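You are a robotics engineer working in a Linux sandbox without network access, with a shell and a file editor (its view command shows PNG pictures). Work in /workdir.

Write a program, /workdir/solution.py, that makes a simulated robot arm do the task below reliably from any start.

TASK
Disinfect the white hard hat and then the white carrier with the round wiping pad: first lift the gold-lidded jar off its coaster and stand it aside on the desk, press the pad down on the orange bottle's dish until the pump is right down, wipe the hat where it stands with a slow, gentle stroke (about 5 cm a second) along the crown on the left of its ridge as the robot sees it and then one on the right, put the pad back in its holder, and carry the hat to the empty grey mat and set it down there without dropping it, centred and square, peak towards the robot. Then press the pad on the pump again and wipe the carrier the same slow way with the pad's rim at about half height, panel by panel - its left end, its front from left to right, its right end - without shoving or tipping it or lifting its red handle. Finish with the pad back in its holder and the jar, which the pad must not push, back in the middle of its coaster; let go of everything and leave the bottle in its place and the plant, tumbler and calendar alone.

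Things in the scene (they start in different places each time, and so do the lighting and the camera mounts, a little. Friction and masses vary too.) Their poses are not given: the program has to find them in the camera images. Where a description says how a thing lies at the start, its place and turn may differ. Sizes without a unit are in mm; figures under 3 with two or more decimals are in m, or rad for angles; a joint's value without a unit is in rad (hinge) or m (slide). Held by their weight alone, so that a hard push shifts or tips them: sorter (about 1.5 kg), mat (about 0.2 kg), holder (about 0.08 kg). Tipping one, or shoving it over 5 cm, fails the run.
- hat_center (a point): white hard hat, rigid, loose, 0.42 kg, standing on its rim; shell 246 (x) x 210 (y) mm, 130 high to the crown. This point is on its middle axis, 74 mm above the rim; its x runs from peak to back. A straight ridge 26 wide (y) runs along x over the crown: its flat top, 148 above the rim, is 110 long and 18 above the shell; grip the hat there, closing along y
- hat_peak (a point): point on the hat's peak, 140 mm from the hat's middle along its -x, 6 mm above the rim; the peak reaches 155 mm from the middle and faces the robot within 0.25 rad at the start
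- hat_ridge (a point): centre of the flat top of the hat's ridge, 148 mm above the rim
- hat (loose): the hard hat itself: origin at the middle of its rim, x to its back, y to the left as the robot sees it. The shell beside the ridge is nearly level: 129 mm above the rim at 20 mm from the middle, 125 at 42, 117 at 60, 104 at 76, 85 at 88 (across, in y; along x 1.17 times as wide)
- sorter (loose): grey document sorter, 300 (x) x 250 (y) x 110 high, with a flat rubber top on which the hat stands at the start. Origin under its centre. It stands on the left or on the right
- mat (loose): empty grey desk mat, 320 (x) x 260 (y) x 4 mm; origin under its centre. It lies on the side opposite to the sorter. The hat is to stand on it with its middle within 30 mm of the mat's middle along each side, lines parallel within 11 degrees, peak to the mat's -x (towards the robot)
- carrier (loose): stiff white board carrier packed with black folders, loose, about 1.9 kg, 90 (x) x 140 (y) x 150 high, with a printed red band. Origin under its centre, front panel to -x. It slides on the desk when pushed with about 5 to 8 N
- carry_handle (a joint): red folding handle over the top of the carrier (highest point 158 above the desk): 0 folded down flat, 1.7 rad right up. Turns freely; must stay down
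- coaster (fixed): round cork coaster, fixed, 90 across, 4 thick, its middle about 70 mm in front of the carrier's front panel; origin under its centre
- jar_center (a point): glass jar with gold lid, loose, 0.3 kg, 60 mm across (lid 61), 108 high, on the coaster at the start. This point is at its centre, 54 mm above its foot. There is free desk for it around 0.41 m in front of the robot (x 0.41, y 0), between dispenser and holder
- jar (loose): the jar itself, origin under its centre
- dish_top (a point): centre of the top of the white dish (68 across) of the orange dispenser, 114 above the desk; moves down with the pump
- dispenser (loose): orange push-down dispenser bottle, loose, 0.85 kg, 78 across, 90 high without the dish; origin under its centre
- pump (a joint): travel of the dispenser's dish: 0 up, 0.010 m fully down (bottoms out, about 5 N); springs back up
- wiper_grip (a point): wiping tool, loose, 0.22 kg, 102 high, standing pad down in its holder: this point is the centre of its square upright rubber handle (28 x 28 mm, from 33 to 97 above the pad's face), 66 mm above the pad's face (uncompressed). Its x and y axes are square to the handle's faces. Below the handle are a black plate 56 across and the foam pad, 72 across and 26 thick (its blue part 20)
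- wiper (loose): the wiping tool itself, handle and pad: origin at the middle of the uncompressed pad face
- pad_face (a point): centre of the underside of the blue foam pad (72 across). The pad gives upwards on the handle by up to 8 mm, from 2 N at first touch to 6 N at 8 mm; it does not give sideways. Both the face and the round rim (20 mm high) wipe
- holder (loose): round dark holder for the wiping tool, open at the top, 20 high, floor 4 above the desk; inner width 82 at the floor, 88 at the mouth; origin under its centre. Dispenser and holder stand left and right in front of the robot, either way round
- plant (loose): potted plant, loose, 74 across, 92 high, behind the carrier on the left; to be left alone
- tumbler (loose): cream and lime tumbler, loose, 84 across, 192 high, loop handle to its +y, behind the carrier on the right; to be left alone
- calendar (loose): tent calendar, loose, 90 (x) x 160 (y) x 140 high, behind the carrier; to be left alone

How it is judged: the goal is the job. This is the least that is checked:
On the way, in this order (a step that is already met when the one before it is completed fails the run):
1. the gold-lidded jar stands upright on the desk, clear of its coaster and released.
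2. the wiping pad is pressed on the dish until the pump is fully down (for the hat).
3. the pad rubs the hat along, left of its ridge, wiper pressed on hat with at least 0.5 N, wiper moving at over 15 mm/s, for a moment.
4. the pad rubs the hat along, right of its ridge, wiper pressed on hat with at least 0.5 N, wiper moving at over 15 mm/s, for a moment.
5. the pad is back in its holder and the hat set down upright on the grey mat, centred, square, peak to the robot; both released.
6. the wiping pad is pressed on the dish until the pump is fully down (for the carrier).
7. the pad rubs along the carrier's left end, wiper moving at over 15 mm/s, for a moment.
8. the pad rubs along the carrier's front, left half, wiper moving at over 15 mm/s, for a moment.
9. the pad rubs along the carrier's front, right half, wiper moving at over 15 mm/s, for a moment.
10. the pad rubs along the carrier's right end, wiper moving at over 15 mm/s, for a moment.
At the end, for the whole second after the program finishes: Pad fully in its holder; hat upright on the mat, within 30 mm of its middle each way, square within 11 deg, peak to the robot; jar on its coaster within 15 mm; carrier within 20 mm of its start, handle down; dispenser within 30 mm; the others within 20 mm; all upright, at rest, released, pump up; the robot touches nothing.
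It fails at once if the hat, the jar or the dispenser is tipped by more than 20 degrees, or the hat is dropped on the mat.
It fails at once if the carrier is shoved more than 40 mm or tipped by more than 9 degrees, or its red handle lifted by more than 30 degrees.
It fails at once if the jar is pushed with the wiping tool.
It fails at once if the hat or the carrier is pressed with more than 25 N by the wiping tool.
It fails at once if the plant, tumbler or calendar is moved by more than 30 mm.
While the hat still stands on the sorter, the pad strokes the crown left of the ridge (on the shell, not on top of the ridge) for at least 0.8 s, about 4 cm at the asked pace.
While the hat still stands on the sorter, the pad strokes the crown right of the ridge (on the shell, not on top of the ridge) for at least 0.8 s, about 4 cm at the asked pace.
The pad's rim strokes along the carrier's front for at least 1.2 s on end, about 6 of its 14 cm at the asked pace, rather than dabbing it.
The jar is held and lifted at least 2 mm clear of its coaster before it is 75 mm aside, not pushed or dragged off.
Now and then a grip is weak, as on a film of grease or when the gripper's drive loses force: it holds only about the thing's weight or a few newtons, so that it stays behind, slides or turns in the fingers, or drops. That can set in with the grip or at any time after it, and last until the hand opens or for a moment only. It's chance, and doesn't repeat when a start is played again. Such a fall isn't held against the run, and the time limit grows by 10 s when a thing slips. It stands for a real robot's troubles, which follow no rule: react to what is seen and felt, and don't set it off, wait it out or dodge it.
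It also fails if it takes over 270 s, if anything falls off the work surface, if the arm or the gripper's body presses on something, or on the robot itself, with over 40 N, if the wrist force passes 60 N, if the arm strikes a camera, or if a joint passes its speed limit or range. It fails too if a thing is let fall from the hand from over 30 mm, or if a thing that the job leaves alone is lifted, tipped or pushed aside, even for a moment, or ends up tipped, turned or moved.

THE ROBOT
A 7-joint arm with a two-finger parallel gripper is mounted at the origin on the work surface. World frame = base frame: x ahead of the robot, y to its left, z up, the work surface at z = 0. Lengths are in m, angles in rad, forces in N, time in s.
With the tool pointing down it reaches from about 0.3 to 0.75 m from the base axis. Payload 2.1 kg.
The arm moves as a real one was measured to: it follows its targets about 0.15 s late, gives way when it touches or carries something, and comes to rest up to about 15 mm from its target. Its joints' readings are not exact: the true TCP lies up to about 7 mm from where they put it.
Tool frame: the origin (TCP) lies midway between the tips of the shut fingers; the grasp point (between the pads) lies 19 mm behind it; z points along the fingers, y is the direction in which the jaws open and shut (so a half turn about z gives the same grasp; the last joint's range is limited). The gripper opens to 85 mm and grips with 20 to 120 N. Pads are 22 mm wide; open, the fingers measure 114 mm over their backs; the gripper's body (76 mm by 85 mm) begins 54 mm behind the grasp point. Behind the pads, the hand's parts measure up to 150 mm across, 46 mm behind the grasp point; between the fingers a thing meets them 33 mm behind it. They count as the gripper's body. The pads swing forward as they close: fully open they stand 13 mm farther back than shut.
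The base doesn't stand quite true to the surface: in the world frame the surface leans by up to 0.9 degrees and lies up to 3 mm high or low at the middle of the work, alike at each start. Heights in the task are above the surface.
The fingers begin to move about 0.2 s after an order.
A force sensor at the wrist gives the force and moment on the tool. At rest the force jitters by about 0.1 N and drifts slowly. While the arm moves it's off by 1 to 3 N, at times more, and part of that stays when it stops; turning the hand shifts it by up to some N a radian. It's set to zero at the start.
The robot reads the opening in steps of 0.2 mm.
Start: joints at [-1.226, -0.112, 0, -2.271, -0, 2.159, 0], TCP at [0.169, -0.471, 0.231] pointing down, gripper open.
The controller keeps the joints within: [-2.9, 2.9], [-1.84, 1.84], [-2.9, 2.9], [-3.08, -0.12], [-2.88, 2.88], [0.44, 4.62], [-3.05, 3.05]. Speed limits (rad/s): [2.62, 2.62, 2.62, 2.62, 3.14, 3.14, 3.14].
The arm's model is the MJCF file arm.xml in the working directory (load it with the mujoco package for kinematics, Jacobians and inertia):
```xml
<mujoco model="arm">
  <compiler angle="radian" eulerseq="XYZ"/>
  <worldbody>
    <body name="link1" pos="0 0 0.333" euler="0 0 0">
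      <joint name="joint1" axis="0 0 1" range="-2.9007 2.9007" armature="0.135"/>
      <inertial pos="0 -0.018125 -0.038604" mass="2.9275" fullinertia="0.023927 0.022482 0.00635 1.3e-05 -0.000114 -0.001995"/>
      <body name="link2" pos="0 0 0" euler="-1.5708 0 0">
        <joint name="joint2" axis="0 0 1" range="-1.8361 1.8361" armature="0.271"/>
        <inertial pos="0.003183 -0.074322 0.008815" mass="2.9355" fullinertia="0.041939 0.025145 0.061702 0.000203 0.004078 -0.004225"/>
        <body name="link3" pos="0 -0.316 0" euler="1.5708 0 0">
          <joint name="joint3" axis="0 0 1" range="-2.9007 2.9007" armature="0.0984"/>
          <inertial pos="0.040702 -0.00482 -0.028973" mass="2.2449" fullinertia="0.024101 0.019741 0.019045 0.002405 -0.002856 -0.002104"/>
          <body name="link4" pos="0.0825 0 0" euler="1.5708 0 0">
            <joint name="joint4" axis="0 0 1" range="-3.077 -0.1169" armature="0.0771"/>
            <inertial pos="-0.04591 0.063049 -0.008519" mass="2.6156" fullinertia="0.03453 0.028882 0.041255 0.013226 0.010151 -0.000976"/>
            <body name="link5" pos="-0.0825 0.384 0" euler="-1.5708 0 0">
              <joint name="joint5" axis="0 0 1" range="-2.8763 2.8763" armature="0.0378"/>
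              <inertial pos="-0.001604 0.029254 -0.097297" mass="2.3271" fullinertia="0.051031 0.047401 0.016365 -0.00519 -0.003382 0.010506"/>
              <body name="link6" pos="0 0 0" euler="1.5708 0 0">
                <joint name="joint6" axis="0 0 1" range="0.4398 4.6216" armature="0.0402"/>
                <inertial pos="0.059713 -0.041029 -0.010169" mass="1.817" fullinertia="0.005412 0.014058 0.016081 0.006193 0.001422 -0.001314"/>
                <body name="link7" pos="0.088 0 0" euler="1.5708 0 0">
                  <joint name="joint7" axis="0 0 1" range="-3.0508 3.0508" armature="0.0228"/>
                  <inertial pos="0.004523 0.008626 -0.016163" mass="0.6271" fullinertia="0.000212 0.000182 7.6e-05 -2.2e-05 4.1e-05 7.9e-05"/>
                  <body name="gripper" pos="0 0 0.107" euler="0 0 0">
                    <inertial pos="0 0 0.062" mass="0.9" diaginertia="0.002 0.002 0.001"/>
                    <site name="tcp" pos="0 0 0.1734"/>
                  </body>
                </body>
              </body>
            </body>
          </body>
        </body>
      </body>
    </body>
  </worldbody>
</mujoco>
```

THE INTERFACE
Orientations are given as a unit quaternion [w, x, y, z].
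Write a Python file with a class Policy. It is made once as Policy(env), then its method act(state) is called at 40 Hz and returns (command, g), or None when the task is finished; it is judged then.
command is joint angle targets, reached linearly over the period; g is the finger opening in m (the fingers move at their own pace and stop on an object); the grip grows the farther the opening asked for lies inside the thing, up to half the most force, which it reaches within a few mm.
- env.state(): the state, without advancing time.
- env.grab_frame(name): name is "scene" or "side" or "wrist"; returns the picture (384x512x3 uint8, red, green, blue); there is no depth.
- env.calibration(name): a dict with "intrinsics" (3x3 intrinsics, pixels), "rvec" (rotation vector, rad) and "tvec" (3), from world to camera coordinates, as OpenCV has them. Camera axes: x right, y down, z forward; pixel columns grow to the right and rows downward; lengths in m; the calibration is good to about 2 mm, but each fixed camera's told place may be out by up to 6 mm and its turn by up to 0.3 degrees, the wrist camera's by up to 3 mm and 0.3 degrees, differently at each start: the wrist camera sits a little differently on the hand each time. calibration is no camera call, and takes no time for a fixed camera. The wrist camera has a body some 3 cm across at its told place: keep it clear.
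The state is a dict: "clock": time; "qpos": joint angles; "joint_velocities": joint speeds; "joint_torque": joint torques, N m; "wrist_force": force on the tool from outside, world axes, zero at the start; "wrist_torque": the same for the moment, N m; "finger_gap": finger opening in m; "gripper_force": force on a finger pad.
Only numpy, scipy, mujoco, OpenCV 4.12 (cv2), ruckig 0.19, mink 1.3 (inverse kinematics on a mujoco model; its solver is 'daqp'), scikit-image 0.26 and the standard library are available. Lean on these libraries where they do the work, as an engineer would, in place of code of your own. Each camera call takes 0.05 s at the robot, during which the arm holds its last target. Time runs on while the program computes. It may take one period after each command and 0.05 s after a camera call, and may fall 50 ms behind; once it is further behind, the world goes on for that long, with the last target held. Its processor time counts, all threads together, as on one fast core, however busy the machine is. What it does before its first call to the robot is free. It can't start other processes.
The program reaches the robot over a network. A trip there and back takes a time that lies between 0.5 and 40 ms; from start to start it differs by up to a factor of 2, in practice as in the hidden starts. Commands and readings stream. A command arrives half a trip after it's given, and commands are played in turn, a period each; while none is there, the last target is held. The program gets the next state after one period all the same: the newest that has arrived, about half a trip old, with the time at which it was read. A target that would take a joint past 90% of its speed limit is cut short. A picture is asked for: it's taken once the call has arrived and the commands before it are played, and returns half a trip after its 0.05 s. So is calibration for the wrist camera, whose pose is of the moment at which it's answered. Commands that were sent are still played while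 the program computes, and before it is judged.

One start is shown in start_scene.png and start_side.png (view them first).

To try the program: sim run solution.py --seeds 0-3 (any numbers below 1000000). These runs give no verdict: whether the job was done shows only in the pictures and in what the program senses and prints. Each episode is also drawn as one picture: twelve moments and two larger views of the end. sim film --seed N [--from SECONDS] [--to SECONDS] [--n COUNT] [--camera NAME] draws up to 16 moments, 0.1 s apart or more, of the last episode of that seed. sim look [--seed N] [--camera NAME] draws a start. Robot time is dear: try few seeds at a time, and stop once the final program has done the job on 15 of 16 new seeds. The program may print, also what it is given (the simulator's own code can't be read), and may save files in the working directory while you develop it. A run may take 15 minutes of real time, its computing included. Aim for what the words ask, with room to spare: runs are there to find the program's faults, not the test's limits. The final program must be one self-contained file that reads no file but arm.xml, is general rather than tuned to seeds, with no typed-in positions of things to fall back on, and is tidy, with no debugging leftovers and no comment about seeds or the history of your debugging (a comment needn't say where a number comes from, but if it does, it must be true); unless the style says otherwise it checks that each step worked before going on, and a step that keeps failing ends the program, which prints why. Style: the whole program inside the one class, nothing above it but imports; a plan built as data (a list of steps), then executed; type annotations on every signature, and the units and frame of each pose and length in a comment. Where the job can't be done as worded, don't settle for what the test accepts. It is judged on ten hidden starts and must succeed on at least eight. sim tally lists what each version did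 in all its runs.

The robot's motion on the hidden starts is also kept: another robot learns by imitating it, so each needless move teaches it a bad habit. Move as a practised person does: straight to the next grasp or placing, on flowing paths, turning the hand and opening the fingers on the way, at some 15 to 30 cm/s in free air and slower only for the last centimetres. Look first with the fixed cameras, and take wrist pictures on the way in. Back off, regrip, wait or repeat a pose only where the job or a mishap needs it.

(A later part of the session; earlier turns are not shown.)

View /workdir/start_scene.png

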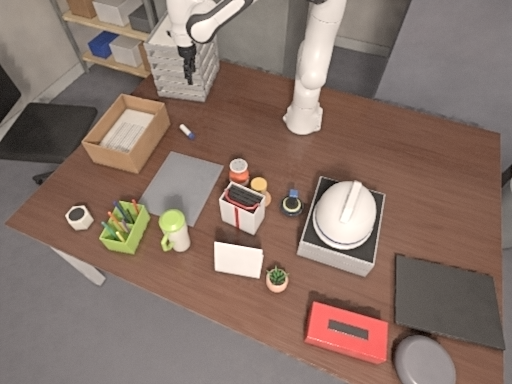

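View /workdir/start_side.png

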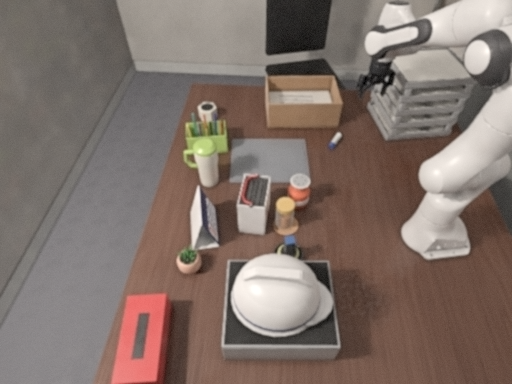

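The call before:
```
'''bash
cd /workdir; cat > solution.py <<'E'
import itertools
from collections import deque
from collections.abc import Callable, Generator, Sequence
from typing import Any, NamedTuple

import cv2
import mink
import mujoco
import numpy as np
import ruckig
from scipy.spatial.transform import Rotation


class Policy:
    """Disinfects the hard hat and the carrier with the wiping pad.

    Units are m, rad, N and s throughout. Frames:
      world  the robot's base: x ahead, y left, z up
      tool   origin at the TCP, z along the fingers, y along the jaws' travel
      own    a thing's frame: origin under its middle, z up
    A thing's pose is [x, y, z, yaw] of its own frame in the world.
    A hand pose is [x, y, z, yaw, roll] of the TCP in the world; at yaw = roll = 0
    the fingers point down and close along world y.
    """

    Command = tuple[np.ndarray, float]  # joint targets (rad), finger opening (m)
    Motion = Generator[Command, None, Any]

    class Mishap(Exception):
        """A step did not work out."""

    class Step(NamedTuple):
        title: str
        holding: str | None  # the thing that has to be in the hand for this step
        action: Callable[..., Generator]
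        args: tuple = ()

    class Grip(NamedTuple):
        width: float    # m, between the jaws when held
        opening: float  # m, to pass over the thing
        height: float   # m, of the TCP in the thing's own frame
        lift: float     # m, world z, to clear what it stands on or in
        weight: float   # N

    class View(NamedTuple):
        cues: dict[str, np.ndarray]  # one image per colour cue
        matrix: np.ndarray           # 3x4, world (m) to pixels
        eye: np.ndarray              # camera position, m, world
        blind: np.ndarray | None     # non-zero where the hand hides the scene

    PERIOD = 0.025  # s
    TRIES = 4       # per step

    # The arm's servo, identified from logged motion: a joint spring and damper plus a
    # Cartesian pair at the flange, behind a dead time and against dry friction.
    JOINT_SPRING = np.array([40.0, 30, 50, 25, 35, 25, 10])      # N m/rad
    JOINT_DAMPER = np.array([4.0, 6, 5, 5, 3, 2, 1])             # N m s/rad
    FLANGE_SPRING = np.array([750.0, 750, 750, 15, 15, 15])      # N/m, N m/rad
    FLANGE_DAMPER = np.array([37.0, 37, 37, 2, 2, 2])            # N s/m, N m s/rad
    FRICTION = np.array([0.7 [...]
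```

View /workdir/pics/z.png

View /workdir/pics/p.png

```text
0 0.1 plant[0.768 0.192 0.    0.   ] tumbler[ 0.8  -0.19  0.    0.  ] calendar[0.815 0.039 0.009 0.107] [0.41  0.    0.004 0.   ]
    [(np.float64(0.078), np.float64(0.118)), (np.float64(0.128), np.float64(0.067)), (np.float64(0.078), np.float64(0.067))]
1 0.1 plant[0.756 0.18  0.    0.   ] tumbler[ 0.78  -0.234  0.     0.   ] calendar[ 0.848 -0.043  0.    -0.091] [ 0.41   0.    -0.002  0.   ]
    [(np.float64(0.078), np.float64(0.097)), (np.float64(0.128), np.float64(0.064)), (np.float64(0.078), np.float64(0.064))]
2 0.1 plant[0.808 0.14  0.    0.   ] tumbler[ 0.78 -0.23  0.    0.  ] calendar[ 0.831 -0.002  0.019  0.077] [0.41  0.    0.008 0.   ]
    [(np.float64(0.078), np.float64(0.071)), (np.float64(0.128), np.float64(0.071)), (np.float64(0.078), np.float64(0.071))]
3 0.1 plant[0.76 0.2  0.   0.  ] tumbler[ 0.788 -0.258  0.     0.   ] calendar[ 0.801 -0.027  0.005 -0.166] [ 0.4   -0.01   0.002  0.   ]
    [(np.float64(0.078), np.float64(0.069)), (np.float64(0.128), np.float64(0.069)), (np.float64(0.078), np.float64(0.069))]
4 0.1 plant[0.76  0.208 0.    0.   ] tumbler[ 0.804 -0.226  0.     0.   ] calendar[ 0.797 -0.06   0.008 -0.104] [0.41  0.    0.003 0.   ]
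    [(np.float64(0.057), np.float64(0.069)), (np.float64(0.128), np.float64(0.069)), (np.float64(0.078), np.float64(0.069))]
5 0.1 plant[0.768 0.16  0.    0.   ] tumbler[ 0.788 -0.23   0.     0.   ] calendar[0.799 0.02  0.006 0.187] [ 0.365  0.04  -0.     0.   ]
    [(np.float64(0.078), np.float64(0.067)), (np.float64(0.128), np.float64(0.067)), (np.float64(0.078), np.float64(0.067))]
6 0.1 plant[0.804 0.16  0.    0.   ] tumbler[ 0.78  -0.182  0.     0.   ] calendar[ 0.829 -0.02   0.002  0.145] [ 0.405 -0.005  0.003  0.   ]
    [(np.float64(0.078), np.float64(0.064)), (np.float64(0.128), np.float64(0.064)), (np.float64(0.047), np.float64(0.064))]
7 0.1 plant[0.756 0.156 0.    0.   ] tumbler[ 0.772 -0.246  0.     0.   ] calendar[ 0.798 -0.008  0.01   0.052] [ 0.4   -0.02   0.007  0.   ]
    [(np.float64(0.074), np.float64(0.072)), (np.float64(0.128), np.float64(0.072)), (np.float64(0.078), np.float64(0.072))]
8 0.1 plant[0.796 0.188 0.    0.   ] tumbler[ 0.756 -0.254  0.     0.   ] calendar[ 0.773 -0.019 -0.005 -0.025] [ 0.395 -0.015 -0.003  0.   ]
    [(np.float64(0.078), np.float64(0.06)), (np.float64(0.128), np.float64(0.06)), (np.float64(0.078), np.float64(0.06))]
9 0.1 plant[0.788 0.172 0.    0.   ] tumbler[ 0.772 -0.206  0.     0.   ] calendar[0.775 0.02  0.005 0.124] [ 0.365  0.    -0.     0.   ]
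    [(np.float64(0.078), np.float64(0.063)), (np.float64(0.128), np.float64(0.063)), (np.float64(0.078), np.float64(0.063))]
10 0.1 plant[0.732 0.176 0.    0.   ] tumbler[ 0.744 -0.222  0.     0.   ] calendar[ 0.758 -0.011 -0.    -0.143] [ 0.39  -0.005  0.007  0.   ]
    [(np.float64(0.045), np.float64(0.063)), (np.float64(0.128), np.float64(0.063)), (np.float64(0.078), np.float64(0.063))]
11 0.1 plant[0.736 0.14  0.    0.   ] tumbler[ 0.824 -0.33   0.     0.   ] calendar[ 0.785 -0.002  0.017 -0.081] [0.405 0.005 0.005 0.   ]
    [(np.float64(0.078), np.float64(0.073)), (np.float64(0.128), np.float64(0.073)), (np.float64(0.078), np.float64(0.073))]
```

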